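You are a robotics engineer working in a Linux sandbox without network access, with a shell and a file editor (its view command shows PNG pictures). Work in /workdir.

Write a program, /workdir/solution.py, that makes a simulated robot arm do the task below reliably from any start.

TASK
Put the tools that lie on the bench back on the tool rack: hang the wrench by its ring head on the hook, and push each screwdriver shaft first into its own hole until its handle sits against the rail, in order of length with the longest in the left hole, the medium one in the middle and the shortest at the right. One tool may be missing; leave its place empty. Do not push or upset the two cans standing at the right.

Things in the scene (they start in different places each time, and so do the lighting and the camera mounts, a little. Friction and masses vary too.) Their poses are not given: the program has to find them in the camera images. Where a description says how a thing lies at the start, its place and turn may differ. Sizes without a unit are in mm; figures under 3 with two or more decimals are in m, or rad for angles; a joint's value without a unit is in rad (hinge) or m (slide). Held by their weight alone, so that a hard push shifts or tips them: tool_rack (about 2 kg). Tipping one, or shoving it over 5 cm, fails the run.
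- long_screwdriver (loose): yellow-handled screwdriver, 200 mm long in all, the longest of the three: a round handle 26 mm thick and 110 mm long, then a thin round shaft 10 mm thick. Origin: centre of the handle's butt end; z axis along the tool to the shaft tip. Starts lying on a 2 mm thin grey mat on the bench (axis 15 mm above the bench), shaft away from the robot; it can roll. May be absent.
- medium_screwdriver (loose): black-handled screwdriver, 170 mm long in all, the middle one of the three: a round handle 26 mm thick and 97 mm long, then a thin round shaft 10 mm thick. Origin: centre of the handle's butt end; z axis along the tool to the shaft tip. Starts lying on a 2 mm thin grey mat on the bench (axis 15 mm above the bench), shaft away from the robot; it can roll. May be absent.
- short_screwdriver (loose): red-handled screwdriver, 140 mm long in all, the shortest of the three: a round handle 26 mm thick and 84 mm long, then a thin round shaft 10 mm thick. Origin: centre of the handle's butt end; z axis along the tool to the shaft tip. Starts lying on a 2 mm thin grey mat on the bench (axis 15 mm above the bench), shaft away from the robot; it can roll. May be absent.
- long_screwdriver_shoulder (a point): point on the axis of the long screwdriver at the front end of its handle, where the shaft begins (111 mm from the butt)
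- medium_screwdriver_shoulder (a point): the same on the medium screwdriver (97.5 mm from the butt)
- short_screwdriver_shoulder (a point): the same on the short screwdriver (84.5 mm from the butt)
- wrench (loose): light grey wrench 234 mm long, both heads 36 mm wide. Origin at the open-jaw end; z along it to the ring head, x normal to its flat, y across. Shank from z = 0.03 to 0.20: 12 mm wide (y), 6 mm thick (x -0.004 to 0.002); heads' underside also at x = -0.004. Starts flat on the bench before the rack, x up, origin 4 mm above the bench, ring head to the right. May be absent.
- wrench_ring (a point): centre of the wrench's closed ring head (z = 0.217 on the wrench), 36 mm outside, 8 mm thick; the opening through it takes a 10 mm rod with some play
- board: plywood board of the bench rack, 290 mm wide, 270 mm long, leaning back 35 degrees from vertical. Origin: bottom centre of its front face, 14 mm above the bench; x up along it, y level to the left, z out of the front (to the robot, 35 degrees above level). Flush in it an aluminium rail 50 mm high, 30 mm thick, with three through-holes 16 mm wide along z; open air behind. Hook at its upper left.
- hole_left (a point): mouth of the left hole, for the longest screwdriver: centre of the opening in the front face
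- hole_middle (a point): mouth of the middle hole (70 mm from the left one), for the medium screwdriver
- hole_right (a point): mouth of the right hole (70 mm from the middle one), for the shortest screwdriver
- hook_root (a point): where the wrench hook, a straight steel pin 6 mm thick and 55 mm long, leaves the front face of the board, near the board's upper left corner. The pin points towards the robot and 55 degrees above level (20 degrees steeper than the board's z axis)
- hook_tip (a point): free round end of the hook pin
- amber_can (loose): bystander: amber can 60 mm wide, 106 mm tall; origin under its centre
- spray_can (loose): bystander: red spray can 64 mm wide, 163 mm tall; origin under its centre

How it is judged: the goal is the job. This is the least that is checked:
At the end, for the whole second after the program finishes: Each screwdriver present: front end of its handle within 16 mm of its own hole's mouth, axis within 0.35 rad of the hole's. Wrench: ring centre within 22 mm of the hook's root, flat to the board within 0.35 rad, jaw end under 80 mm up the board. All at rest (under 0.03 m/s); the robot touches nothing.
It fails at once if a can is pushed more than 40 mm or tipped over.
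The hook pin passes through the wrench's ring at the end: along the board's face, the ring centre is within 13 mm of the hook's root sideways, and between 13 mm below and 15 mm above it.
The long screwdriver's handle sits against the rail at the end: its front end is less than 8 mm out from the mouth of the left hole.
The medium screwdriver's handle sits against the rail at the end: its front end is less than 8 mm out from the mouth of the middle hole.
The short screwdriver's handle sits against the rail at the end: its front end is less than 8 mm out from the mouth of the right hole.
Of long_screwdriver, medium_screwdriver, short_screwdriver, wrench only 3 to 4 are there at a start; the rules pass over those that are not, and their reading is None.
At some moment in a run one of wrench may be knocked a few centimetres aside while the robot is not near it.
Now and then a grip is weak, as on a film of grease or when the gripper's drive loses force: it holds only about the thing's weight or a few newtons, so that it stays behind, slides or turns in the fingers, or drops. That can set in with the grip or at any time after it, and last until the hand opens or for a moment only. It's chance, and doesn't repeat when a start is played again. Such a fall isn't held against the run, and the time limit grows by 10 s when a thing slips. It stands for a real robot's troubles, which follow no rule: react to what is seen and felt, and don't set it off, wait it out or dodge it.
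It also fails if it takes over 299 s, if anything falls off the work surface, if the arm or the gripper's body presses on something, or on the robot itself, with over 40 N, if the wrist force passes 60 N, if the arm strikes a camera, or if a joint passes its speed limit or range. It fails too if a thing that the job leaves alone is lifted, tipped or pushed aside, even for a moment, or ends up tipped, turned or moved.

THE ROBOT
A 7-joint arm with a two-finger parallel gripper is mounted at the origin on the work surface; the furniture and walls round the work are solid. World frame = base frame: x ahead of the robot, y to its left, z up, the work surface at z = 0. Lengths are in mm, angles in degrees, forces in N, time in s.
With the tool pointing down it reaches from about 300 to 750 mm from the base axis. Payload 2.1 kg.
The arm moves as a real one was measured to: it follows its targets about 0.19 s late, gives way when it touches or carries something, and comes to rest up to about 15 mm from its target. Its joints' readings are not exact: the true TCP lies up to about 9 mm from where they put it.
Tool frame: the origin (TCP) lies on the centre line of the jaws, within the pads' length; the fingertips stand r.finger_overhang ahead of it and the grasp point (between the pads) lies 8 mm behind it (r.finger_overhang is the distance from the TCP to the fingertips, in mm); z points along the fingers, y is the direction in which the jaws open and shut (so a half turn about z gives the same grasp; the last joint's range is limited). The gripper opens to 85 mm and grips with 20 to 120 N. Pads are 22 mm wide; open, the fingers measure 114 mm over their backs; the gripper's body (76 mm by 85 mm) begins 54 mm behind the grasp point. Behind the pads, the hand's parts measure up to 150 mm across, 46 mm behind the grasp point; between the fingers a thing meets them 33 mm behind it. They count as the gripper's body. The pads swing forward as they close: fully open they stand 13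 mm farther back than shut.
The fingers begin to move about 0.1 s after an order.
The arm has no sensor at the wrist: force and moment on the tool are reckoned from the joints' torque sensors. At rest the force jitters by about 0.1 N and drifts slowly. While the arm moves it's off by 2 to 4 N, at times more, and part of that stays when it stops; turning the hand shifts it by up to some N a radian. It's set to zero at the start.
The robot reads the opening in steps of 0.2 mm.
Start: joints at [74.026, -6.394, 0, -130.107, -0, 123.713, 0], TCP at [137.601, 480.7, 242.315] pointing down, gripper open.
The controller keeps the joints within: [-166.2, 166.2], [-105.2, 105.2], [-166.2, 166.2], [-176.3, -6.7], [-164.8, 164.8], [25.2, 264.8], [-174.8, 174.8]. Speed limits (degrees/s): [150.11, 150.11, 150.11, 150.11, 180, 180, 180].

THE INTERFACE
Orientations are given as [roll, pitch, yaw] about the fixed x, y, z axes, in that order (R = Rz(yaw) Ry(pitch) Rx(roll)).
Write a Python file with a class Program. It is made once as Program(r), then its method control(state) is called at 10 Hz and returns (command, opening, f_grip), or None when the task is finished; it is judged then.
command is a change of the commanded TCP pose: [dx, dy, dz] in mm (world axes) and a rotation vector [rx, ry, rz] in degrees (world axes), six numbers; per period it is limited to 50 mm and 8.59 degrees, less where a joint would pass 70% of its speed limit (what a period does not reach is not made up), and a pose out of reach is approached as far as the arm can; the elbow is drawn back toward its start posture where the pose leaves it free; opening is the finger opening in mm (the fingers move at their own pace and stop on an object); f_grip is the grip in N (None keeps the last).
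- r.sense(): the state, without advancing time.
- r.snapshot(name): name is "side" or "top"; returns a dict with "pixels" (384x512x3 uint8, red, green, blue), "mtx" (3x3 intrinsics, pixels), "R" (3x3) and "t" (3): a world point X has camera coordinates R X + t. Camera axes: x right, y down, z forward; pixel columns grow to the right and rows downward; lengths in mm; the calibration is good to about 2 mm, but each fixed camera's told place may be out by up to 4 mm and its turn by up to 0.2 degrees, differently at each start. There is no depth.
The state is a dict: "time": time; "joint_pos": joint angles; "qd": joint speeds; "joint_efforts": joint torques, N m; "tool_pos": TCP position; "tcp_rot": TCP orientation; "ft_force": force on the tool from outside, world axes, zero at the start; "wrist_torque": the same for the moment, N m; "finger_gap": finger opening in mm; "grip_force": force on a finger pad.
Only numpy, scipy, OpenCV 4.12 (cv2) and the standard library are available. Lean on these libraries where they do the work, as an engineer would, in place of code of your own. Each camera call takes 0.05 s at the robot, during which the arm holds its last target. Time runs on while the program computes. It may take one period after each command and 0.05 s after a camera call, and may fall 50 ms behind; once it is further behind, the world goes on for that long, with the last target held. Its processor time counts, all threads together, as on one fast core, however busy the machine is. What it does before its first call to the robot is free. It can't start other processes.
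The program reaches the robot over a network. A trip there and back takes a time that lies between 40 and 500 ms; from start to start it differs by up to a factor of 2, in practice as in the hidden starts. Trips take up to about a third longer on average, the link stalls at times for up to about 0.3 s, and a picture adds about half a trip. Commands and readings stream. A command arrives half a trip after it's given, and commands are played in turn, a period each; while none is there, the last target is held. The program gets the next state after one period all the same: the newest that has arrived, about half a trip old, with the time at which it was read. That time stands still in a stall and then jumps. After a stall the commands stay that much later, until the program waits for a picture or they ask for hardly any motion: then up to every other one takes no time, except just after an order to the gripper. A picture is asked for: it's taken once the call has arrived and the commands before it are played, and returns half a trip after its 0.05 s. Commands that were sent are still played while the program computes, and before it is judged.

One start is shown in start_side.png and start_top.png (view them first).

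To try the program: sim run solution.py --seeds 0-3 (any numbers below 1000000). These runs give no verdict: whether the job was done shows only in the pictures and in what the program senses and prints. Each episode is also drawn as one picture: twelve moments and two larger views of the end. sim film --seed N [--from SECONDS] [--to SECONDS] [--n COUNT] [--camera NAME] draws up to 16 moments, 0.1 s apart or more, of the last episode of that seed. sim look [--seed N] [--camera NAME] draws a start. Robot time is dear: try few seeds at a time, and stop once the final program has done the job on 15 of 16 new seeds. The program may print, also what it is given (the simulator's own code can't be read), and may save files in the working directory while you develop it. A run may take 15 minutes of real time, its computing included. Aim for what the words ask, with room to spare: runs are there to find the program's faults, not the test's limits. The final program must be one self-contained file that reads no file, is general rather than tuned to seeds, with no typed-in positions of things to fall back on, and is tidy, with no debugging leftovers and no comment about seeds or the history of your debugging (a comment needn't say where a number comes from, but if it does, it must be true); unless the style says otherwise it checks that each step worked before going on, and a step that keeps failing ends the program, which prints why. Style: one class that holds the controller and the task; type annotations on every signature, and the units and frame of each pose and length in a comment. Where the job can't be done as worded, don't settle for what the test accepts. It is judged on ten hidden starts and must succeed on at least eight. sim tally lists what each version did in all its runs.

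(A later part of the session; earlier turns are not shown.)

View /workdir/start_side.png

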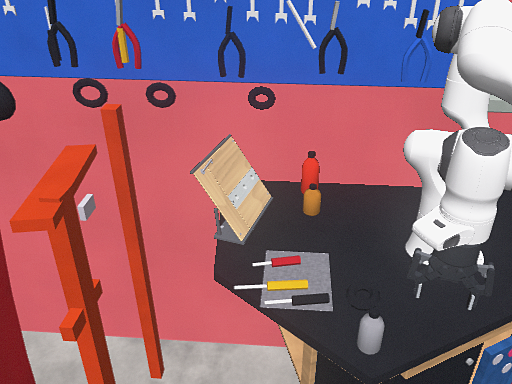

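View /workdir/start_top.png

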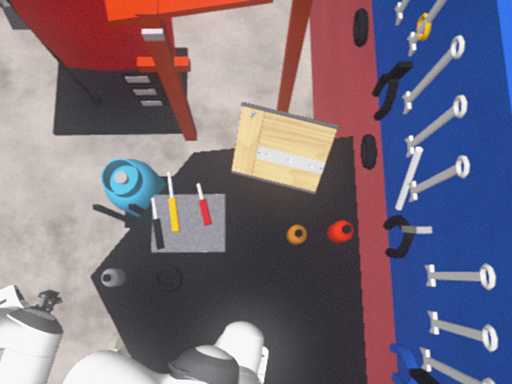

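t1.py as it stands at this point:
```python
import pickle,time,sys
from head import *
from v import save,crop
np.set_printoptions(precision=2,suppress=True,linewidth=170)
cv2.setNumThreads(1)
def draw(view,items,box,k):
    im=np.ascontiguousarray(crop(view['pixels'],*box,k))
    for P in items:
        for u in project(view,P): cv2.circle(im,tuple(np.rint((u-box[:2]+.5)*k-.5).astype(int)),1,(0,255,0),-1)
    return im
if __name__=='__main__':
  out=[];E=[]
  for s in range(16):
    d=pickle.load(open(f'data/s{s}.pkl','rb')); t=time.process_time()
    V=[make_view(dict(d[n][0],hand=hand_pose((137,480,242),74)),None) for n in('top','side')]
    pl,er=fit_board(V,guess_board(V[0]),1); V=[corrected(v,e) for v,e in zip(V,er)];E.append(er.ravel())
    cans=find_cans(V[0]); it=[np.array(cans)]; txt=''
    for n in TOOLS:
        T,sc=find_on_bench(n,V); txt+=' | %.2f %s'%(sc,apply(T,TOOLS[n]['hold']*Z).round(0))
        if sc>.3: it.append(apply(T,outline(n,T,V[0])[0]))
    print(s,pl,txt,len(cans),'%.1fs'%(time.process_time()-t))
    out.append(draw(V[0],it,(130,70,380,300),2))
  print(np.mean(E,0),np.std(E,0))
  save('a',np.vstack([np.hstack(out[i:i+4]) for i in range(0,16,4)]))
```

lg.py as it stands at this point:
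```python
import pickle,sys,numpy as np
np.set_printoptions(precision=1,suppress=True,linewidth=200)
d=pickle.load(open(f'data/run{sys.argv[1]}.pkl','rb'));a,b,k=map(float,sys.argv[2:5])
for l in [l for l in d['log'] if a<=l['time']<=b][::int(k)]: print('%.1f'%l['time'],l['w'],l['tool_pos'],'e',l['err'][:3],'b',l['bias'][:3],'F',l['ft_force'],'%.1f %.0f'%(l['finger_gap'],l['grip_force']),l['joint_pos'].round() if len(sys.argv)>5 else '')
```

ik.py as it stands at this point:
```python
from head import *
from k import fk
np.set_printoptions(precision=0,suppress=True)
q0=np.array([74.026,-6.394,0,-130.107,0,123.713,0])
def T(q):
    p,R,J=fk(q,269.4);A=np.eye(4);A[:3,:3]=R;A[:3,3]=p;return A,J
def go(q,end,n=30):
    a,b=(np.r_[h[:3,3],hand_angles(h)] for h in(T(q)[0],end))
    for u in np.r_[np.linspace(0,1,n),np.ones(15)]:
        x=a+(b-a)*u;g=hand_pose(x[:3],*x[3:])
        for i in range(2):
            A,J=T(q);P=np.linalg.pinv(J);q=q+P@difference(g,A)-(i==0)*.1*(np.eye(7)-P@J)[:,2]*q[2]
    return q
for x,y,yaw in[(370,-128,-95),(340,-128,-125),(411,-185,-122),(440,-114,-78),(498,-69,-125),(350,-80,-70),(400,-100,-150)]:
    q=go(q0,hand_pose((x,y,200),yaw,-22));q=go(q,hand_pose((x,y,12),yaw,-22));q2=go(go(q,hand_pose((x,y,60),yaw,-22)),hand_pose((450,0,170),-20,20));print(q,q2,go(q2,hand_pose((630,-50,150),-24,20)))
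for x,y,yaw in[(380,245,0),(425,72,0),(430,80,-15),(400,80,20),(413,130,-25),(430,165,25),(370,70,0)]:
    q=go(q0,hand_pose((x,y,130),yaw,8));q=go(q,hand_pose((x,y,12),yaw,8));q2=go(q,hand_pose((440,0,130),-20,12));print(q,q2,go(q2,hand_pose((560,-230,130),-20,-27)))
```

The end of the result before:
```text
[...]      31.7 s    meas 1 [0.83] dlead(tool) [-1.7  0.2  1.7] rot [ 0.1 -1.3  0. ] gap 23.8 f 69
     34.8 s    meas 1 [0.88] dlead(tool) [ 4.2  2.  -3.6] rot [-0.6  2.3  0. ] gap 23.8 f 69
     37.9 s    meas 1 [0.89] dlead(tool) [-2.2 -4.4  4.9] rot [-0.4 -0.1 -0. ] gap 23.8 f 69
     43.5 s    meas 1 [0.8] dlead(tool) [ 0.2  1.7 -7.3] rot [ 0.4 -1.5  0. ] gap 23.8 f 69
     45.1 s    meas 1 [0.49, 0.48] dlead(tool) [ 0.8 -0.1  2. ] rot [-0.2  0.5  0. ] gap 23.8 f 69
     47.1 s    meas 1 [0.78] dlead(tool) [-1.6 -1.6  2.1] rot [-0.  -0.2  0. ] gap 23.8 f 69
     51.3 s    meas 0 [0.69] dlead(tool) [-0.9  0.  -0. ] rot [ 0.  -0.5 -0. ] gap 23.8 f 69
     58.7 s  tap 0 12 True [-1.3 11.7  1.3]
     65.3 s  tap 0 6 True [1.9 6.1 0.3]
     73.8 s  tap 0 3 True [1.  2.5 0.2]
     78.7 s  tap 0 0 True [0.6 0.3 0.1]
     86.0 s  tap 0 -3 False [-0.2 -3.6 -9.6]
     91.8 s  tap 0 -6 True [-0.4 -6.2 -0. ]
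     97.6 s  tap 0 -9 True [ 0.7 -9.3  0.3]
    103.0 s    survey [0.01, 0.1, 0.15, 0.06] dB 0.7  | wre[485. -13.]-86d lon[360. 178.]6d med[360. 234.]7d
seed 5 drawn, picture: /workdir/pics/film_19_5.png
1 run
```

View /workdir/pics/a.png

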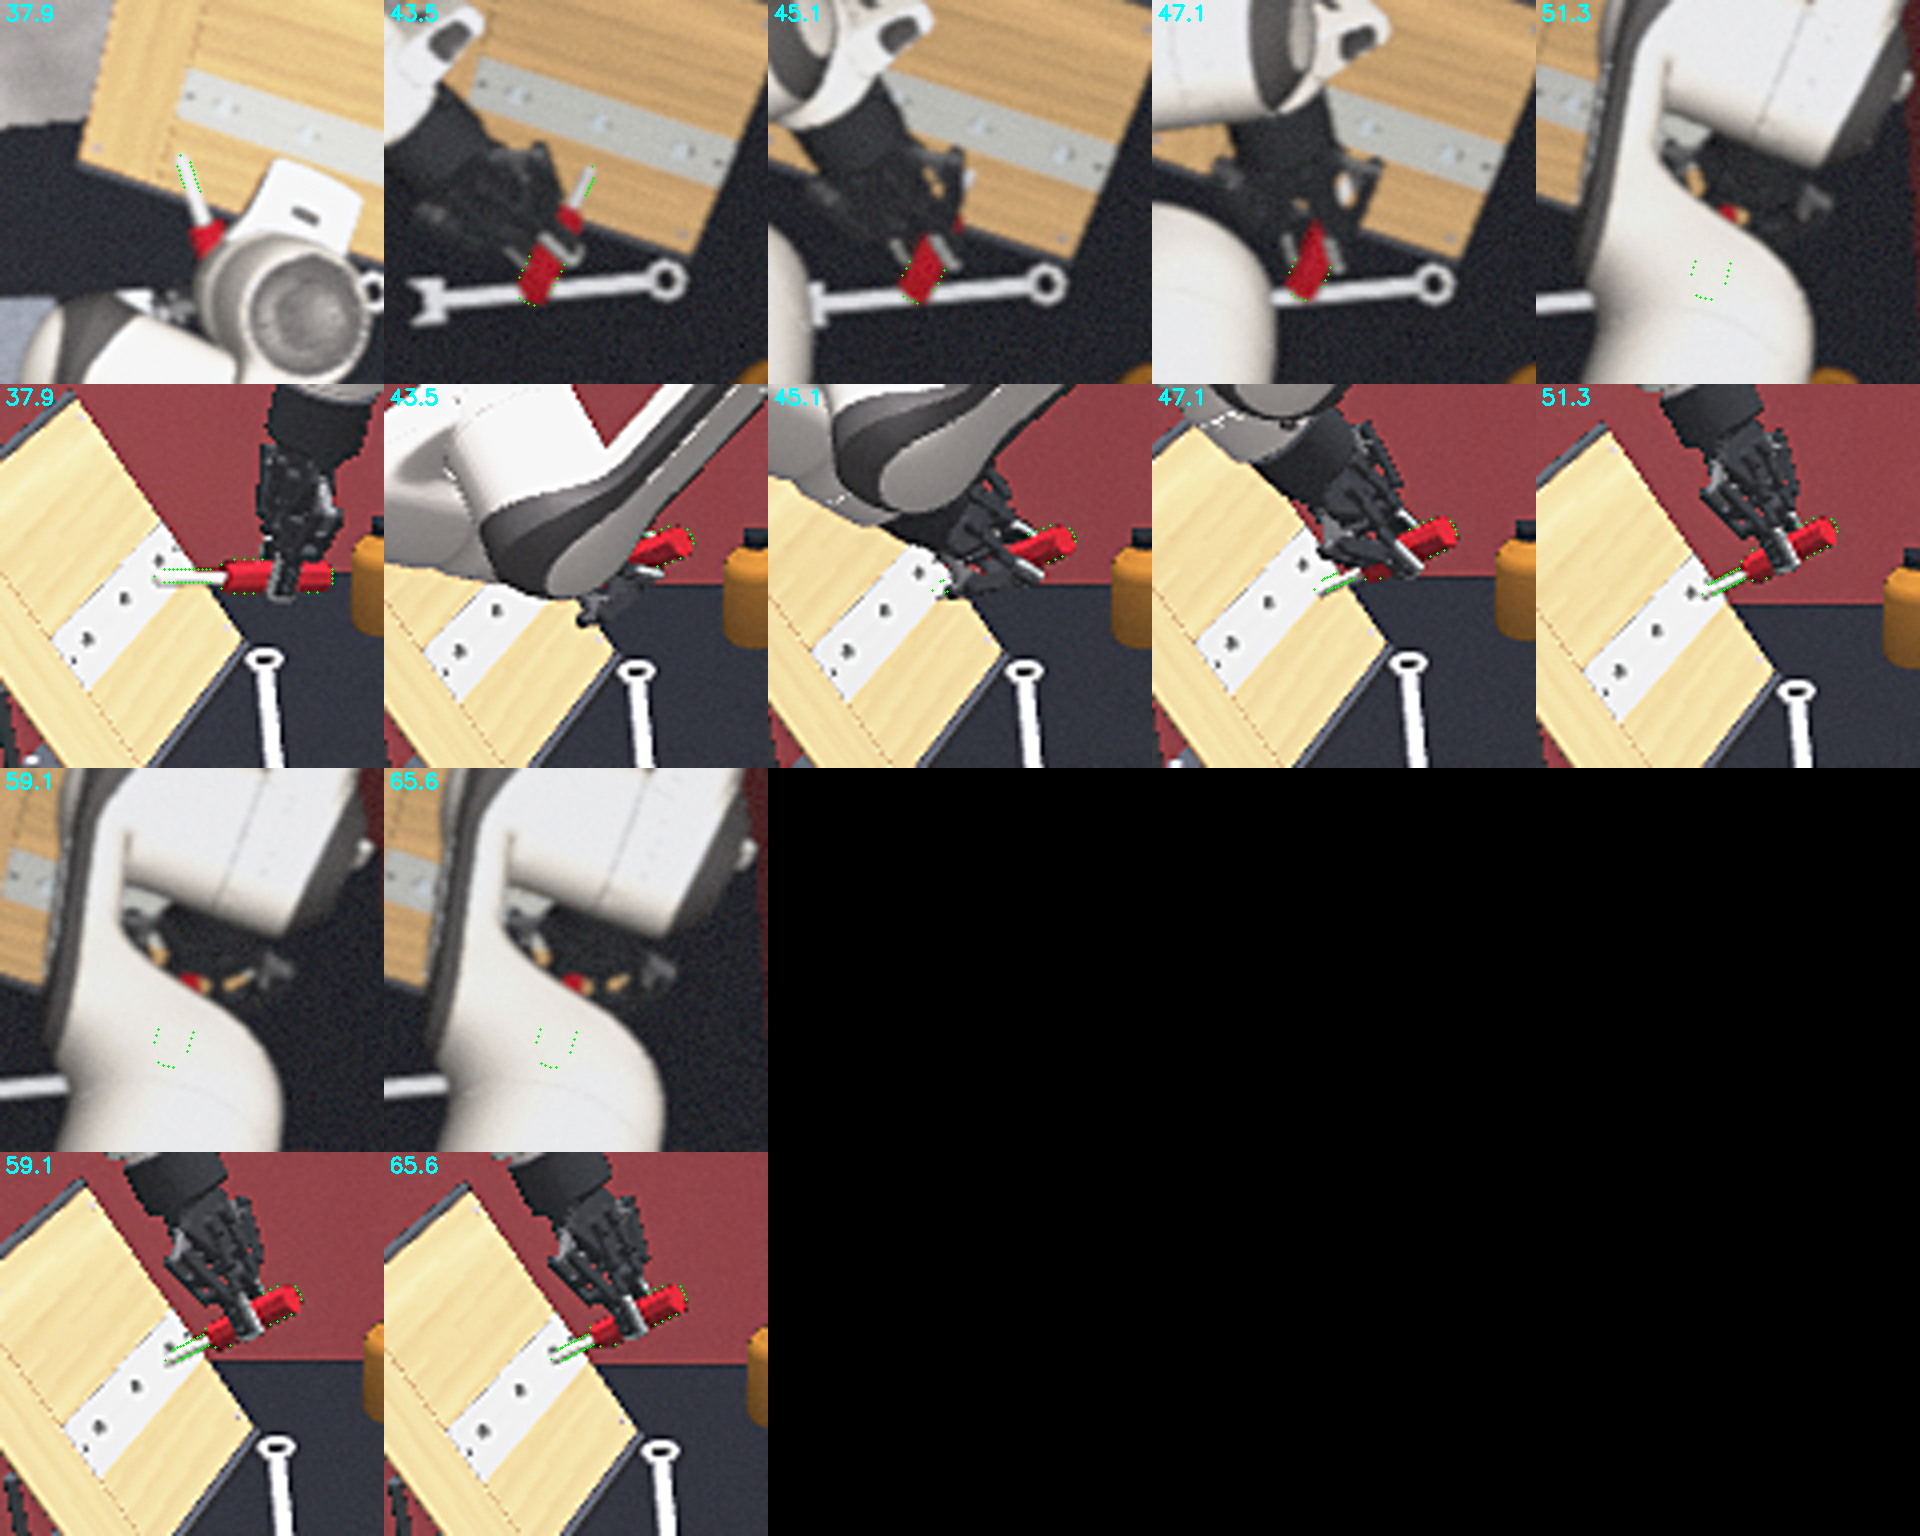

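```bash
cd /workdir; cat > an2.py <<'E'
from t1 import *
d=pickle.load(open(f'data/run905.pkl','rb'));n='short screwdriver'
Ls=[L for L in d['looks'] if 'prior' in L];O=[]
for L in Ls:
    l=[l for l in d['log'] if l['time']==L['t']][0];V=[make_view(v,e) for v,e in zip(L['v'],d['empty'])]
    T=L['tools'][n];T,_=fit_tool(n,V,T,40*Z,(3,3,3,1,2,.01));ob=[]
    for k,v in enumerate(V):
        p,o,c=outline(n,T,v)
        if not len(p):continue
        px,nr,w=find_edges(v,apply(T,p),o@T[:3,:3].T,c,2.25);w=w*sample(v['match'],(px-1.3*nr)[None])[0,np.arange(len(p)),c]
        ob.append((v,p,c,px,nr,w))
    O.append((l['hand'],jacobian(l['joint_pos'],l['tool_pos']),ob,L))
H0=np.linalg.inv(O[0][0])@Ls[0]['tools'][n]
def tool(x,hand,J):
    e=J@x[:7];e[:3]+=x[7:10];h=pose(hand[:3,3]+e[:3],e[3:])@pose(-hand[:3,3])@hand
    return nudged(h@H0,40*Z,x[10:16])
def miss(x,o):
    T=tool(x,o[0],o[1]);R=[]
    for v,p,c,px,nr,w in o[2]:
        m=((project(v,apply(T,p))-px)*nr).sum(1)
        for k in set(c): m[c==k]-=(m*w)[c==k].sum()/(w[c==k].sum()+.5)
        R.append(np.arctan(m)*w)
    return np.concatenate(R)
tap=[l for l in d['log'] if 85.2<l['time']][0];B=np.linalg.inv(Ls[0]['board'])
for name,sj,sw,idx in[('both',.25,3,range(15)),('world',.001,5,range(15)),('joint',.3,.01,range(15)),('0+hover',.25,3,[0,14]),('8+hover',.25,3,[8,14]),('3+hover',.25,3,[3,14]),('0,13+hover',.25,3,[0,13,14]),('0,10+hover',.25,3,[0,10,14]),('3,11+hover',.25,3,[3,11,14])]:
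    sc=np.r_[[sj]*7,[sw]*3,8,8,8,.5,5,.01]
    def res(x):
        y=apply(nudged(H0,40*Z,x[10:]),np.array([40*Z,140*Z]))[:,1]
        return np.concatenate([miss(x,O[i]) for i in idx]+[x/sc,[y[0]/.3,(y[1]-y[0])/.5]])
    x=least_squares(res,np.zeros(16),x_scale=sc).x
    print(name,x,'tip',apply(B@tool(x,tap['hand'],jacobian(tap['joint_pos'],tap['tool_pos'])),140*Z)-HOLES[n]);print('   ',np.array([np.sqrt(np.mean(miss(x,o)**2)) for o in O]))
    print('    taps z',np.array([apply(B@tool(x,o[0],o[1]),140*Z)[2] for o in O[15:]]))
out=[]
for i in(0,3,8,14,15,19):
    L=Ls[i];v=L['v'][1];T=L['tools'][n];c=np.rint(project(v,apply(T,80*Z))).astype(int)
    box=(c[0]-32,c[1]-24,c[0]+32,c[1]+24);a=np.linspace(0,6.3,16)
    out.append(draw(v,[apply(T,outline(n,T,v)[0]),apply(L['board'],HOLES[n]+8*np.c_[np.cos(a),np.sin(a),0*a])],box,10))
save('a',np.vstack([np.hstack(out[:3]),np.hstack(out[3:])]))
E
python3 an2.py; python3 lg.py 905 74 87 2
```

View /workdir/pics/a.png

```text
both [ 0.03 -0.14  0.17 -0.1   0.63 -0.4   0.08 -0.74  0.68 -0.24  0.59 -0.12  2.39  0.26 -0.11  0.  ] tip [-0.18 -1.56 -4.24]
    [0.25 0.19 0.21 0.25 0.21 0.36 0.27 0.24 0.22 0.26 0.28 0.37 0.31 0.28 0.19 0.21 0.36 0.17 0.22 0.34 0.3  0.21]
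    taps z [ -0.68  -0.89  -0.9   -1.05 -15.47  -1.27  -1.16]
world [ 0.    0.    0.   -0.    0.   -0.    0.   -4.13  1.91 -3.07  2.29 -0.11  3.92  0.15 -0.24 -0.  ] tip [-2.13 -6.88 -6.66]
    [0.28 0.29 0.23 0.31 0.22 0.42 0.3  0.21 0.41 0.34 0.35 0.53 0.51 0.47 0.31 0.31 0.44 0.26 0.31 0.41 0.4  0.33]
    taps z [ -3.19  -3.35  -3.35  -3.48 -17.86  -3.67  -3.53]
joint [ 0.02 -0.17  0.23 -0.11  0.74 -0.46  0.05 -0.    0.    0.    0.27 -0.14  1.82  0.31 -0.05  0.  ] tip [ 0.43 -0.6  -3.93]
    [0.24 0.18 0.21 0.24 0.2  0.37 0.27 0.25 0.21 0.26 0.29 0.35 0.3  0.26 0.18 0.18 0.34 0.17 0.2  0.32 0.28 0.17]
    taps z [ -0.36  -0.57  -0.59  -0.74 -15.17  -0.97  -0.86]
0+hover [-0.    0.07  0.01 -0.07  0.05 -0.02  0.02 -1.1   0.31 -0.07  0.99 -0.05  2.28  0.32 -0.21 -0.  ] tip [-0.56 -6.81 -6.07]
    [0.2  0.2  0.25 0.35 0.25 0.37 0.35 0.41 0.35 0.47 0.56 0.63 0.63 0.57 0.16 0.15 0.31 0.18 0.18 0.28 0.25 0.15]
    taps z [ -2.59  -2.77  -2.76  -2.9  -17.29  -3.09  -2.95]
8+hover [ 0.05  0.01  0.05 -0.02 -0.    0.   -0.01 -0.22  0.64 -0.06  0.45 -0.05  0.86  0.36 -1.05  0.  ] tip [-0.95 -5.38 -5.32]
    [0.48 0.48 0.38 0.28 0.4  0.59 0.5  0.34 0.15 0.39 0.48 0.61 0.6  0.55 0.14 0.16 0.3  0.2  0.17 0.26 0.22 0.16]
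    taps z [ -1.83  -2.01  -2.01  -2.15 -16.55  -2.34  -2.21]
3+hover [ 0.01  0.02  0.02 -0.02  0.03  0.    0.02 -0.02  0.46 -0.25 -0.14 -0.05  1.07  0.33 -0.46  0.  ] tip [-0.64 -6.18 -5.86]
    [0.39 0.41 0.31 0.21 0.31 0.55 0.49 0.4  0.21 0.47 0.54 0.64 0.63 0.56 0.15 0.15 0.31 0.18 0.18 0.28 0.25 0.15]
    taps z [ -2.38  -2.55  -2.55  -2.69 -17.08  -2.87  -2.74]
0,13+hover [-0.02  0.04  0.06 -0.03  0.37 -0.08  0.09 -1.37  1.11 -0.45  1.36 -0.07  1.86  0.25 -0.17  0.  ] tip [-0.27 -4.5  -5.23]
    [0.21 0.22 0.23 0.35 0.23 0.38 0.31 0.3  0.37 0.29 0.52 0.47 0.43 0.41 0.16 0.17 0.33 0.17 0.19 0.31 0.27 0.17]
    taps z [ -1.73  -1.91  -1.91  -2.05 -16.45  -2.26  -2.13]
0,10+hover [ 0.06  0.    0.04 -0.24 -0.02 -0.28  0.01 -0.91  0.62 -0.16  1.6  -0.08  4.45  0.33  0.65 -0.  ] tip [-0.46 -5.54 -6.58]
    [0.2  0.24 0.24 0.26 0.23 0.44 0.39 0.26 0.24 0.45 0.25 0.67 0.62 0.53 0.2  0.21 0.37 0.17 0.23 0.35 0.32 0.21]
    taps z [ -3.08  -3.26  -3.26  -3.4  -17.8   -3.6   -3.47]
3,11+hover [ 0.   -0.03  0.08  0.12  0.35  0.04  0.07 -0.89  0.8  -0.71 -0.5  -0.07 -0.9   0.28 -0.96  0.  ] tip [-0.58 -4.22 -3.88]
    [0.46 0.52 0.36 0.23 0.37 0.69 0.55 0.27 0.23 0.29 0.58 0.41 0.39 0.4  0.15 0.17 0.31 0.19 0.19 0.28 0.25 0.17]
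    taps z [ -0.37  -0.55  -0.56  -0.71 -15.11  -0.91  -0.78]
74.0 move [ 512.4 -211.9  151.1] e [ 2.5 -0.3 -2.9] b [ 0.1 -3.5  1.9] F [ 1.5 -1.   0.3] 23.8 69 
74.6 move [ 512.4 -211.9  151.1] e [-0.4  0.7 -0.8] b [ 0.1 -3.5  1.9] F [ 1.5 -1.2  0.4] 23.8 69 
74.8 move [ 512.4 -211.9  151.1] e [-1.5  1.1  0.1] b [ 0.1 -3.5  1.9] F [ 1.5 -1.2  0.3] 23.8 69 
75.0 move [ 511.7 -211.6  151.1] e [-7.2  3.2  5. ] b [ 0.1 -3.5  1.9] F [ 3.7 -2.2 -1.9] 23.8 69 
75.2 move [ 508.2 -210.2  153. ] e [-9.4  3.9  7.6] b [ 0.1 -3.5  1.9] F [ 4.3 -2.  -2.3] 23.8 69 
75.5 settle [ 506.2 -209.6  155.9] e [-0.6  0.1 -0.8] b [-0.1 -3.5  1.6] F [ 4.6 -1.1 -2.6] 23.8 69 
75.7 settle [ 505.7 -210.7  155.9] e [-0.8 -0.7 -0.7] b [-0.6 -4.   1.1] F [ 4.4 -0.8 -2.8] 23.8 69 
75.8 settle [ 505.3 -211.5  155.9] e [-0.5  0.1 -0.7] b [-1.  -4.   0.7] F [ 4.4 -1.1 -2.5] 23.8 69 
76.1 settle [ 505.2 -211.8  155.9] e [-0.3  0.4 -0.6] b [-1.3 -3.8  0.2] F [ 5.  -1.1 -2.6] 23.8 69 
76.3 push [ 504.7 -211.8  155.5] e [ 0.1  0.5 -0.1] b [-1.3 -3.5  0. ] F [ 5.  -1.3 -2.3] 23.8 69 
76.4 push [ 504.3 -211.7  155.2] e [0.5 0.4 0.4] b [-1.  -3.2  0.2] F [ 4.6 -1.8 -2. ] 23.8 69 
76.7 push [ 504.1 -211.6  155. ] e [0.6 0.3 0.7] b [-0.6 -3.   0.7] F [ 4.4 -1.6 -2.1] 23.8 69 
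76.9 push [ 504.1 -211.6  155. ] e [0.6 0.3 0.7] b [-0.2 -2.8  1.1] F [ 4.5 -1.6 -2.1] 23.8 69 
77.0 push [ 504.1 -211.6  155. ] e [0.6 0.3 0.7] b [ 0.2 -2.6  1.6] F [ 4.6 -1.5 -2.1] 23.8 69 
77.3 push [ 504.  -211.6  154.8] e [0.8 0.2 0.9] b [ 0.7 -2.4  2.1] F [ 4.4 -1.9 -2.1] 23.8 69 
77.4 push [ 503.8 -211.5  154.1] e [1.2 0.1 1.5] b [ 1.4 -2.3  2.9] F [ 4.2 -2.1 -2.8] 23.8 69 
77.7 push [ 505.  -212.   153.4] e [1.1 0.2 1.3] b [ 2.1 -2.3  3.7] F [ 4.8 -0.7 -2.1] 23.8 69 
77.8 push [ 506.8 -212.7  153.1] e [0.5 0.4 0.5] b [ 2.5 -2.   4.2] F [ 4.3 -1.6 -2.1] 23.8 69 
78.0 push [ 508.5 -213.   153.2] e [-0.3  0.4 -0.6] b [ 2.5 -1.8  4. ] F [ 3.8 -1.1 -1.5] 23.8 69 
78.2 push [ 509.8 -213.2  153.3] e [-0.9  0.3 -1.4] b [ 1.9 -1.6  3.2] F [ 4.4 -1.9 -0.9] 23.8 69 
78.5 push [ 511.2 -213.5  152.3] e [-1.   0.1 -1.4] b [ 1.2 -1.5  2.4] F [ 3.2 -2.  -1.1] 23.8 69 
78.7 come_to_rest [ 511.7 -213.7  150.7] e [ 2.3 -1.2 -2.6] b [ 1.  -1.5  2.1] F [ 1.8 -1.7  0.2] 23.8 69 
78.8 move [ 511.7 -213.7  150.7] e [ 2.7 -1.4 -2.8] b [ 1.  -1.5  2.1] F [ 2.  -1.7  0. ] 23.8 69 
79.5 move [ 511.7 -213.7  150.7] e [-0.5 -0.2 -0.5] b [ 1.  -1.5  2.1] F [ 2.  -1.9  0.4] 23.8 69 
79.7 move [ 511.7 -213.7  150.7] e [-1.6  0.2  0.4] b [ 1.  -1.5  2.1] F [ 2.  -1.8  0.3] 23.8 69 
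79.9 move [ 510.3 -213.2  151.4] e [-6.7  2.1  4.6] b [ 1.  -1.5  2.1] F [ 4.3 -2.3 -0.7] 23.8 69 
80.1 move [ 506.7 -211.7  154.4] e [-8.8  2.7  6. ] b [ 1.  -1.5  2.1] F [ 4.6 -1.9 -1.1] 23.8 69 
80.3 settle [ 505.8 -211.4  156. ] e [-1.  -0.8 -0.9] b [ 0.6 -1.8  1.7] F [ 4.8 -2.5 -1.8] 23.8 69 
80.5 settle [ 505.6 -211.7  156. ] e [-1.7 -2.6 -0.9] b [-0.2 -2.8  1.1] F [ 4.8 -2.1 -0.7] 23.8 69 
80.7 settle [ 505.5 -212.   156. ] e [-1.5 -2.3 -0.9] b [-1.  -3.8  0.5] F [ 4.8 -2.8 -1.3] 23.8 69 
80.9 settle [ 504.9 -212.9  155.8] e [-1.  -1.3 -0.6] b [-1.7 -4.6 -0. ] F [ 4.7 -2.2 -0.9] 23.8 69 
81.1 settle [ 503.8 -213.9  155.3] e [ 0.  -0.2  0.1] b [-1.9 -5.  -0.1] F [ 4.4 -2.1 -1.1] 23.8 69 
81.3 push [ 503.  -214.5  154.9] e [0.8 0.6 0.8] b [-1.5 -4.7  0.3] F [ 3.8 -2.2 -0.3] 23.8 69 
81.5 push [ 502.7 -214.8  154.8] e [1.1 1.  0.9] b [-0.8 -4.   1. ] F [ 3.8 -1.6 -0. ] 23.8 69 
81.7 push [ 502.7 -214.8  154.8] e [1.1 1.  0.9] b [-0.1 -3.4  1.6] F [ 3.8 -1.4 -0.1] 23.8 69 
81.8 push [ 502.7 -214.8  154.8] e [1.1 1.  0.9] b [ 0.6 -2.7  2.3] F [ 3.9 -1.4 -0.1] 23.8 69 
82.0 push [ 502.7 -214.8  154.8] e [1.1 1.  0.9] b [ 1.3 -2.   2.9] F [ 3.7 -1.5 -0.2] 23.8 69 
82.3 push [ 502.7 -214.8  154.8] e [1.1 1.  1. ] b [ 2.  -1.4  3.6] F [ 3.8 -1.6 -0.1] 23.8 69 
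82.5 push [ 502.8 -214.5  154.8] e [0.9 0.6 0.9] b [ 2.7 -0.9  4.2] F [ 4.2 -1.9 -0.1] 23.8 69 
82.7 push [ 503.3 -213.8  154.9] e [ 0.5 -0.2  0.7] b [ 3.1 -0.9  4.8] F [ 4.1 -2.1 -0.3] 23.8 69 
82.9 push [ 504.2 -213.5  155.5] e [-0.4 -0.6 -0.2] b [ 3.  -1.3  4.8] F [ 3.6 -2.  -1. ] 23.8 69 
83.1 push [ 505.1 -213.7  156.2] e [-1.1 -0.5 -1.2] b [ 2.4 -1.7  4.3] F [ 3.3 -2.3 -0.6] 23.8 69 
83.2 push [ 505.6 -213.9  156.6] e [-1.5 -0.4 -1.8] b [ 1.6 -2.   3.4] F [ 3.8 -1.7 -0.7] 23.8 69 
83.5 push [ 506.3 -214.2  155.6] e [-1.2 -0.4 -1.5] b [ 0.8 -2.2  2.5] F [ 3.3 -2.4 -0.3] 23.8 69 
83.7 push [ 506.  -214.1  154.2] e [-0.4 -0.7 -0.2] b [ 0.4 -2.7  2.2] F [ 4.  -1.8 -0.8] 23.8 69 
83.9 push [ 505.7 -214.   153.3] e [ 0.1 -1.   0.7] b [ 0.4 -3.3  2.5] F [ 4.3 -1.5 -1. ] 23.8 69 
84.1 push [ 505.7 -214.   152.8] e [ 0.4 -1.1  1.1] b [ 0.6 -4.   3.2] F [ 4.3 -1.8 -0.9] 23.8 69 
84.3 push [ 506.9 -214.5  152.2] e [ 0.2 -1.   0.8] b [ 0.8 -4.7  3.8] F [ 3.9 -2.1 -0.9] 23.8 69 
84.5 push [ 508.5 -215.2  151.7] e [-0.2 -0.8  0.1] b [ 0.8 -5.2  3.9] F [ 3.1 -1.9 -1.1] 23.8 69 
84.7 push [ 509.9 -215.9  151.6] e [-0.7 -0.4 -0.7] b [ 0.4 -5.6  3.6] F [ 3.  -1.6 -0.4] 23.8 69 
84.9 push [ 511.1 -216.6  151.2] e [-0.9 -0.2 -1.1] b [-0.2 -5.7  2.9] F [ 4.3 -1.7 -0.6] 23.8 69 
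85.0 push [ 512.1 -217.1  150. ] e [-0.7 -0.2 -0.8] b [-0.8 -5.8  2.3] F [ 4.5 -2.4 -0.9] 23.8 69 
85.2 push [ 512.5 -217.6  148.3] e [ 0.1 -0.1  0.1] b [-0.9 -5.9  2.2] F [ 5.  -2.2 -0.7] 23.8 69 
85.5 push [ 512.8 -218.1  147.5] e [0.4 0.1 0.5] b [-0.6 -5.9  2.5] F [ 4.7 -2.2 -0.7] 23.8 69 
85.7 push [ 513.7 -218.6  146.9] e [0.4 0.3 0.4] b [-0.3 -5.7  2.8] F [ 4.2 -1.9 -0.5] 23.8 69 
85.9 push [ 515.5 -219.3  145.5] e [0.4 0.4 0.3] b [-0.  -5.4  3.1] F [ 4.5 -2.  -1.4] 23.8 69 
86.0 come_to_rest [ 517.2 -220.   144.4] e [ 2.7 -0.4 -1.7] b [ 0.1 -5.3  3.1] F [ 4.6 -1.8 -1.3] 23.8 69 
86.3 come_to_rest [ 519.4 -220.9  143.1] e [ 2.  -0.  -1.7] b [ 0.1 -5.3  3.1] F [ 4.8 -2.1 -1.2] 23.8 69 
86.5 come_to_rest [ 520.7 -221.5  142.2] e [ 1.4  0.2 -1.4] b [ 0.1 -5.3  3.1] F [ 4.5 -2.3 -1.1] 23.8 69 
86.7 move [ 521.  -221.6  142.1] e [ 1.   0.4 -1.3] b [ 0.1 -5.3  3.1] F [ 4.4 -2.1 -1.2] 23.8 69
```

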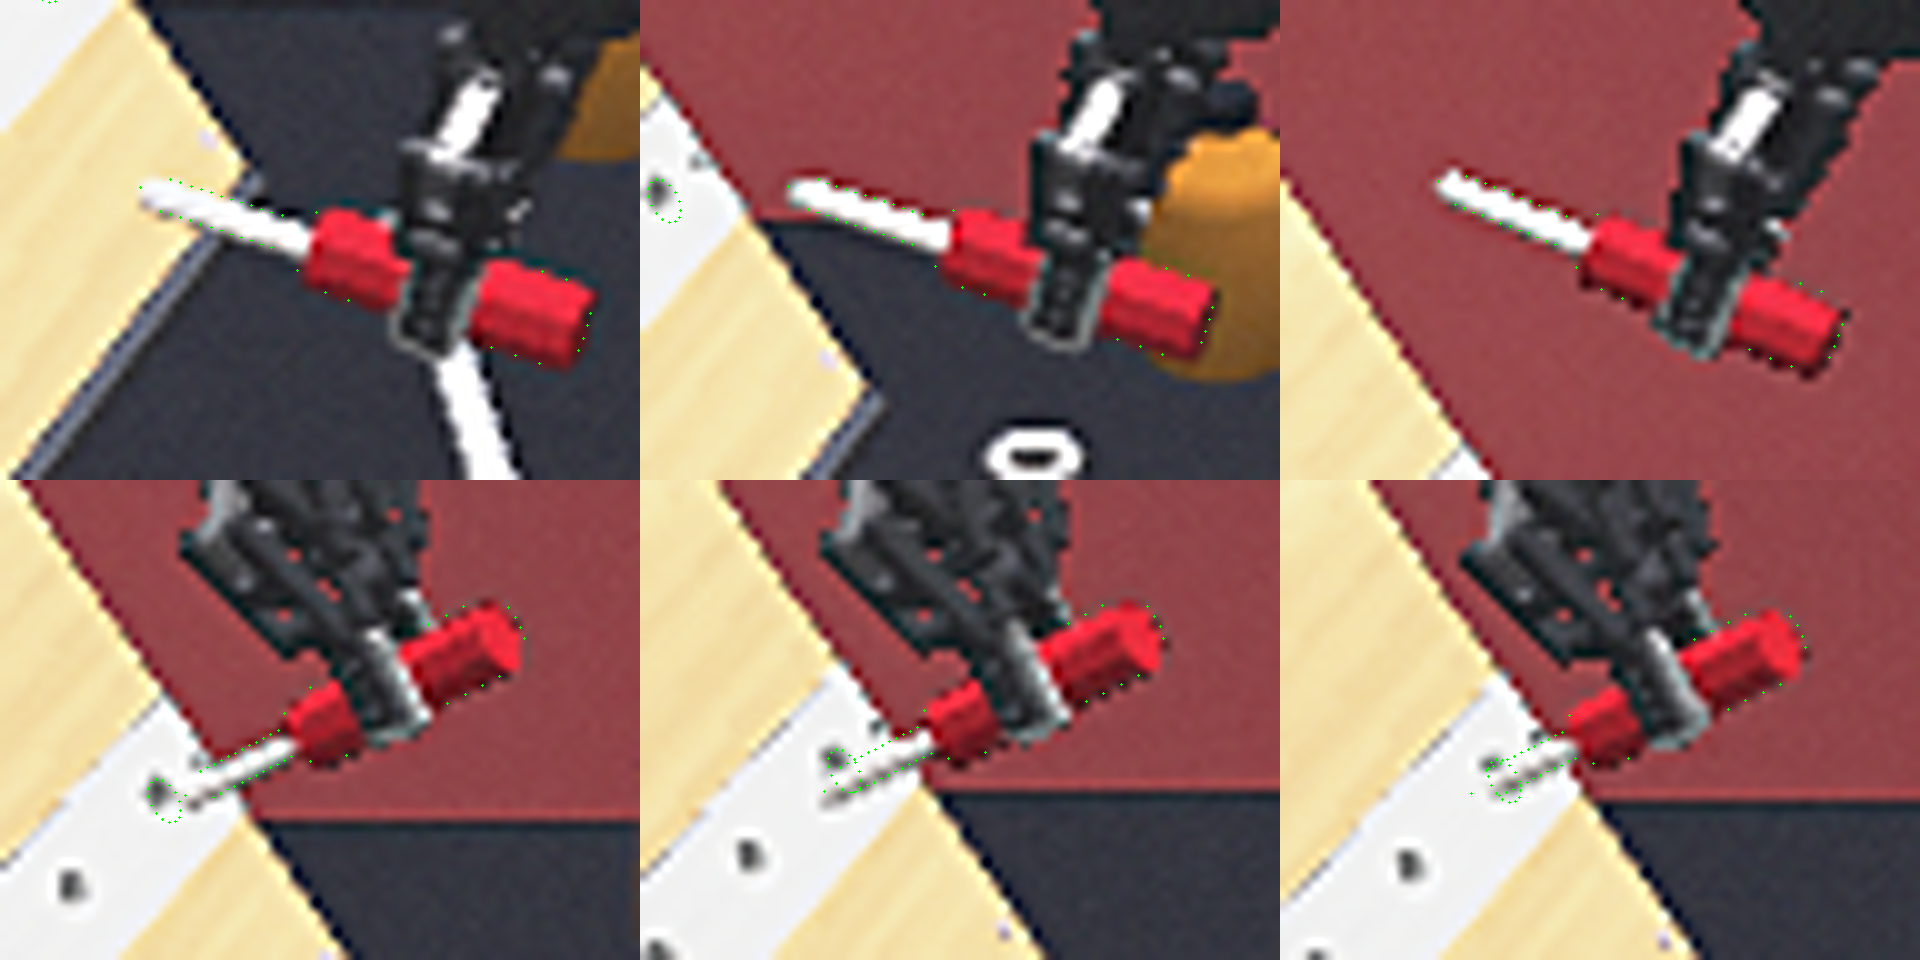

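```bash
cd /workdir; python3 - <<'E'
s=open('an2.py').read()
a=s.index("[('both'");b=s.index(":\n    sc=")
s=s[:a]+"[(str(i),.4,2,i) for i in(range(15),[0,14],[0,13,14],[0,11,14],[0,11,13,14],[0,8,11,13,14],[0,9,11,13,14],[0,10,11,13,14],[0,6,10,11,13,14],[0,6,9,10,11,13,14])]"+s[b:s.index('out=[]')]
s=s.replace("np.arctan(m)*w","2.5*np.arctan(m)*w").replace(";print('   ',np.array([np.sqrt(np.mean(miss(x,o)**2)) for o in O]))","")
open('an3.py','w').write(s)
E
python3 an3.py
cat > cov.py <<'E'
from t1 import *
exec(open('ik.py').read().split('for x,y,yaw')[0]);np.set_printoptions(precision=2)
d=pickle.load(open(f'data/run905.pkl','rb'));V=d['looks'][3]['v'];B=d['looks'][3]['board'];n='short screwdriver'
H=np.linalg.inv(hand_pose((0,0,0),0,6))@lying((-40,0,0),0)
def sens(h,P):
    q=go(go(q0,hand_pose((480,-50,200),-20,0),10),h,10);J=jacobian(q,h[:3,3]);T=h@H
    c=[J[:3,j]+np.cross(np.radians(J[3:,j]),P-h[:3,3]) for j in range(7)]+[np.tile(e,(len(P),1)) for e in np.eye(3)]+[np.tile(T[:3,k],(len(P),1)) for k in range(3)]+[np.cross(np.radians(T[:3,k]),P-h[:3,3]) for k in range(2)]
    return np.stack(c,-1),q
def info(h,top=True):
    I=0;N=[]
    for v in V[0 if top else 1:]:
        v=dict(v,hand=h);p,o,c=outline(n,h@H,v);N.append(len(p))
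        if len(p): S,q=sens(h,apply(h@H,p));A=np.einsum('ik,ikj->ij',o@(h@H)[:3,:3].T,S)/1.7;I=I+A.T@A
    return I,N,q
P0=np.diag(1/np.r_[[.4]*7,2,2,2,4,.3,5,.3,3]**2)
hov=hand_pose((500,-207,160),-20,-29);G,_=sens(hov,apply(hov@H,[155*Z]));G=B[:3,:3].T@G[0]
base=P0+info(hand_pose((450,10,130),-20,14))[0]+info(hov,False)[0]
p=(540,-20,220);h0=hand_pose(p,-20,-29)
C={'r55':hand_pose(p,-20,-29,-55),'r25':hand_pose(p,-20,-29,-25),'r-25':hand_pose(p,-20,-29,25),'r-50':hand_pose((520,60,220),-20,-29,50),'q+70':h0@pose(turn=70*Z),'q-70':h0@pose(turn=-70*Z),'q-45':h0@pose(turn=-45*Z),'t0r30':hand_pose((480,-20,170),-20,0,-30),'t0r-30':hand_pose((480,20,170),-20,0,30),'y30':hand_pose((480,-100,190),30,0),'y70':hand_pose((480,-100,190),70,0),'8':hand_pose((500,-200,220),-20,22)}
I={k:info(h) for k,h in C.items()}
sd=lambda M:np.sqrt(np.diag(G@np.linalg.inv(M)@G.T))
print(sd(base))
for k in I: print(k,sd(base+I[k][0]),I[k][1],I[k][2].round())
import itertools
for m in(2,3):
  for r in sorted((sd(base+sum(I[k][0] for k in c))[1],c) for c in itertools.combinations(I,m))[:7]:print(r)
E
python3 cov.py
```

```text
range(0, 15) [-0.03 -0.26  0.27  0.02  0.95 -0.72 -0.09 -0.41  0.3  -1.1   0.28 -0.15  1.91  0.38 -0.01 -0.  ] tip [ 0.78  0.72 -3.23]
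    taps z [  0.36   0.15   0.12  -0.03 -14.46  -0.27  -0.16]
[0, 14] [-0.03  0.09  0.03 -0.06  0.21 -0.05  0.21 -0.79  0.96  0.47  0.99 -0.06  2.07  0.26 -0.33 -0.  ] tip [-0.56 -5.86 -5.56]
    taps z [ -2.08  -2.26  -2.26  -2.39 -16.78  -2.58  -2.45]
[0, 13, 14] [-0.12 -0.02  0.14  0.16  0.93 -0.17  0.32 -1.23  1.56  0.29 -0.16 -0.09  0.36  0.22 -0.74  0.  ] tip [ 0.08 -2.   -3.31]
    taps z [  0.22   0.03   0.02  -0.13 -14.53  -0.34  -0.23]
[0, 11, 14] [ 0.   -0.02  0.09  0.24  0.99 -0.38  0.3  -1.12  1.32  0.9  -0.83 -0.04  0.19  0.23 -0.63 -0.  ] tip [ 0.31 -1.19 -2.26]
    taps z [  1.29   1.09   1.07   0.92 -13.49   0.7    0.81]
[0, 11, 13, 14] [-0.04 -0.02  0.1   0.19  0.99 -0.25  0.31 -1.17  1.42  0.68 -0.61 -0.06  0.17  0.22 -0.71  0.  ] tip [ 0.21 -1.52 -2.78]
    taps z [  0.77   0.57   0.55   0.41 -14.     0.19   0.3 ]
[0, 8, 11, 13, 14] [-0.05 -0.    0.36  0.16  0.97 -0.66  0.16 -0.11 -0.24  1.63 -0.62 -0.14  0.83  0.28 -0.43  0.  ] tip [ 0.37  0.69 -2.41]
    taps z [  1.2    0.97   0.94   0.79 -13.64   0.55   0.64]
[0, 9, 11, 13, 14] [-0.07  0.04  0.27  0.26  0.96 -0.6   0.03 -0.89  0.56  0.61 -0.27 -0.07  0.87  0.33  0.01  0.  ] tip [ 0.76 -0.   -2.79]
    taps z [  0.78   0.57   0.54   0.39 -14.02   0.16   0.27]
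[0, 10, 11, 13, 14] [-0.07 -0.35  0.14 -0.12  0.92 -0.75  0.27  0.11  2.21 -0.03 -0.11 -0.25  2.5   0.24 -0.    0.  ] tip [ 0.59 -0.01 -2.24]
    taps z [  1.31   1.11   1.1    0.95 -13.48   0.73   0.84]
[0, 6, 10, 11, 13, 14] [-0.01 -0.16  0.29  0.06  0.91 -0.85  0.17 -0.12  0.47  0.31 -0.19 -0.13  1.81  0.27  0.24 -0.  ] tip [ 0.76  0.75 -2.32]
    taps z [  1.27   1.05   1.02   0.87 -13.56   0.63   0.73]
[0, 6, 9, 10, 11, 13, 14] [-0.01 -0.08  0.31  0.06  0.92 -0.83  0.06  0.07  0.2   0.4   0.1  -0.12  1.8   0.32  0.54 -0.  ] tip [ 0.94  1.02 -2.77]
    taps z [  0.83   0.61   0.58   0.43 -14.     0.18   0.29]
[0.66 2.29 1.49]
r55 [0.45 1.18 0.68] [39, 10] [ 16.  40.  -2. -77. -33.  68.  21.]
r25 [0.53 1.3  0.66] [10, 28] [  6.  31.  -3. -82. -11.  78.  18.]
r-25 [0.42 1.01 0.59] [10, 45] [ -11.   20.   -5. -101.   29.   93.    2.]
r-50 [0.42 0.93 0.55] [12, 45] [ -10.   12.   -6. -121.   54.  101.   -9.]
q+70 [0.47 1.06 0.67] [38, 14] [ -2.  25.  -4. -91.   8.  87.  82.]
q-70 [0.47 1.04 0.72] [35, 42] [ -3.  24.  -4. -91.   8.  87. -58.]
q-45 [0.45 0.96 0.62] [16, 43] [ -3.  24.  -4. -91.   8.  87. -33.]
t0r30 [0.51 1.31 0.68] [37, 34] [  11.    7.   -1. -126.  -28.  114.   46.]
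t0r-30 [0.45 1.03 0.65] [26, 44] [  -1.   -5.   -7. -144.   44.  136.  -21.]
y30 [0.62 2.21 1.42] [0, 40] [  -5.   -4.   -6. -136.   -1.  132.  -41.]
y70 [0.64 2.25 1.45] [0, 35] [  -5.   -4.   -7. -136.   -1.  132.  -81.]
8 [0.58 1.98 1.33] [28, 41] [ -14.   -9.   -9. -145.   -1.  158.   -1.]
(np.float64(0.6330388837014711), ('q+70', 'q-70'))
(np.float64(0.6953395851717407), ('r-50', 'q-70'))
(np.float64(0.7024836324505287), ('q+70', 'q-45'))
(np.float64(0.7056027870818959), ('r-50', 'q-45'))
(np.float64(0.7193959616435757), ('t0r30', 't0r-30'))
(np.float64(0.736703407421609), ('r-25', 'q-70'))
(np.float64(0.7368413587310729), ('r-50', '8'))
(np.float64(0.5491646897241178), ('r25', 'r-50', '8'))
(np.float64(0.5728760262478988), ('r-50', 'q+70', 'q-70'))
(np.float64(0.5747934436226164), ('q+70', 'q-70', 'q-45'))
(np.float64(0.5768824022541974), ('r-25', 'q+70', 'q-70'))
(np.float64(0.5819128297587802), ('r-50', 't0r30', '8'))
(np.float64(0.5829814066818414), ('r-50', 'q+70', '8'))
(np.float64(0.5867079630076945), ('q-70', 't0r30', 't0r-30'))
```

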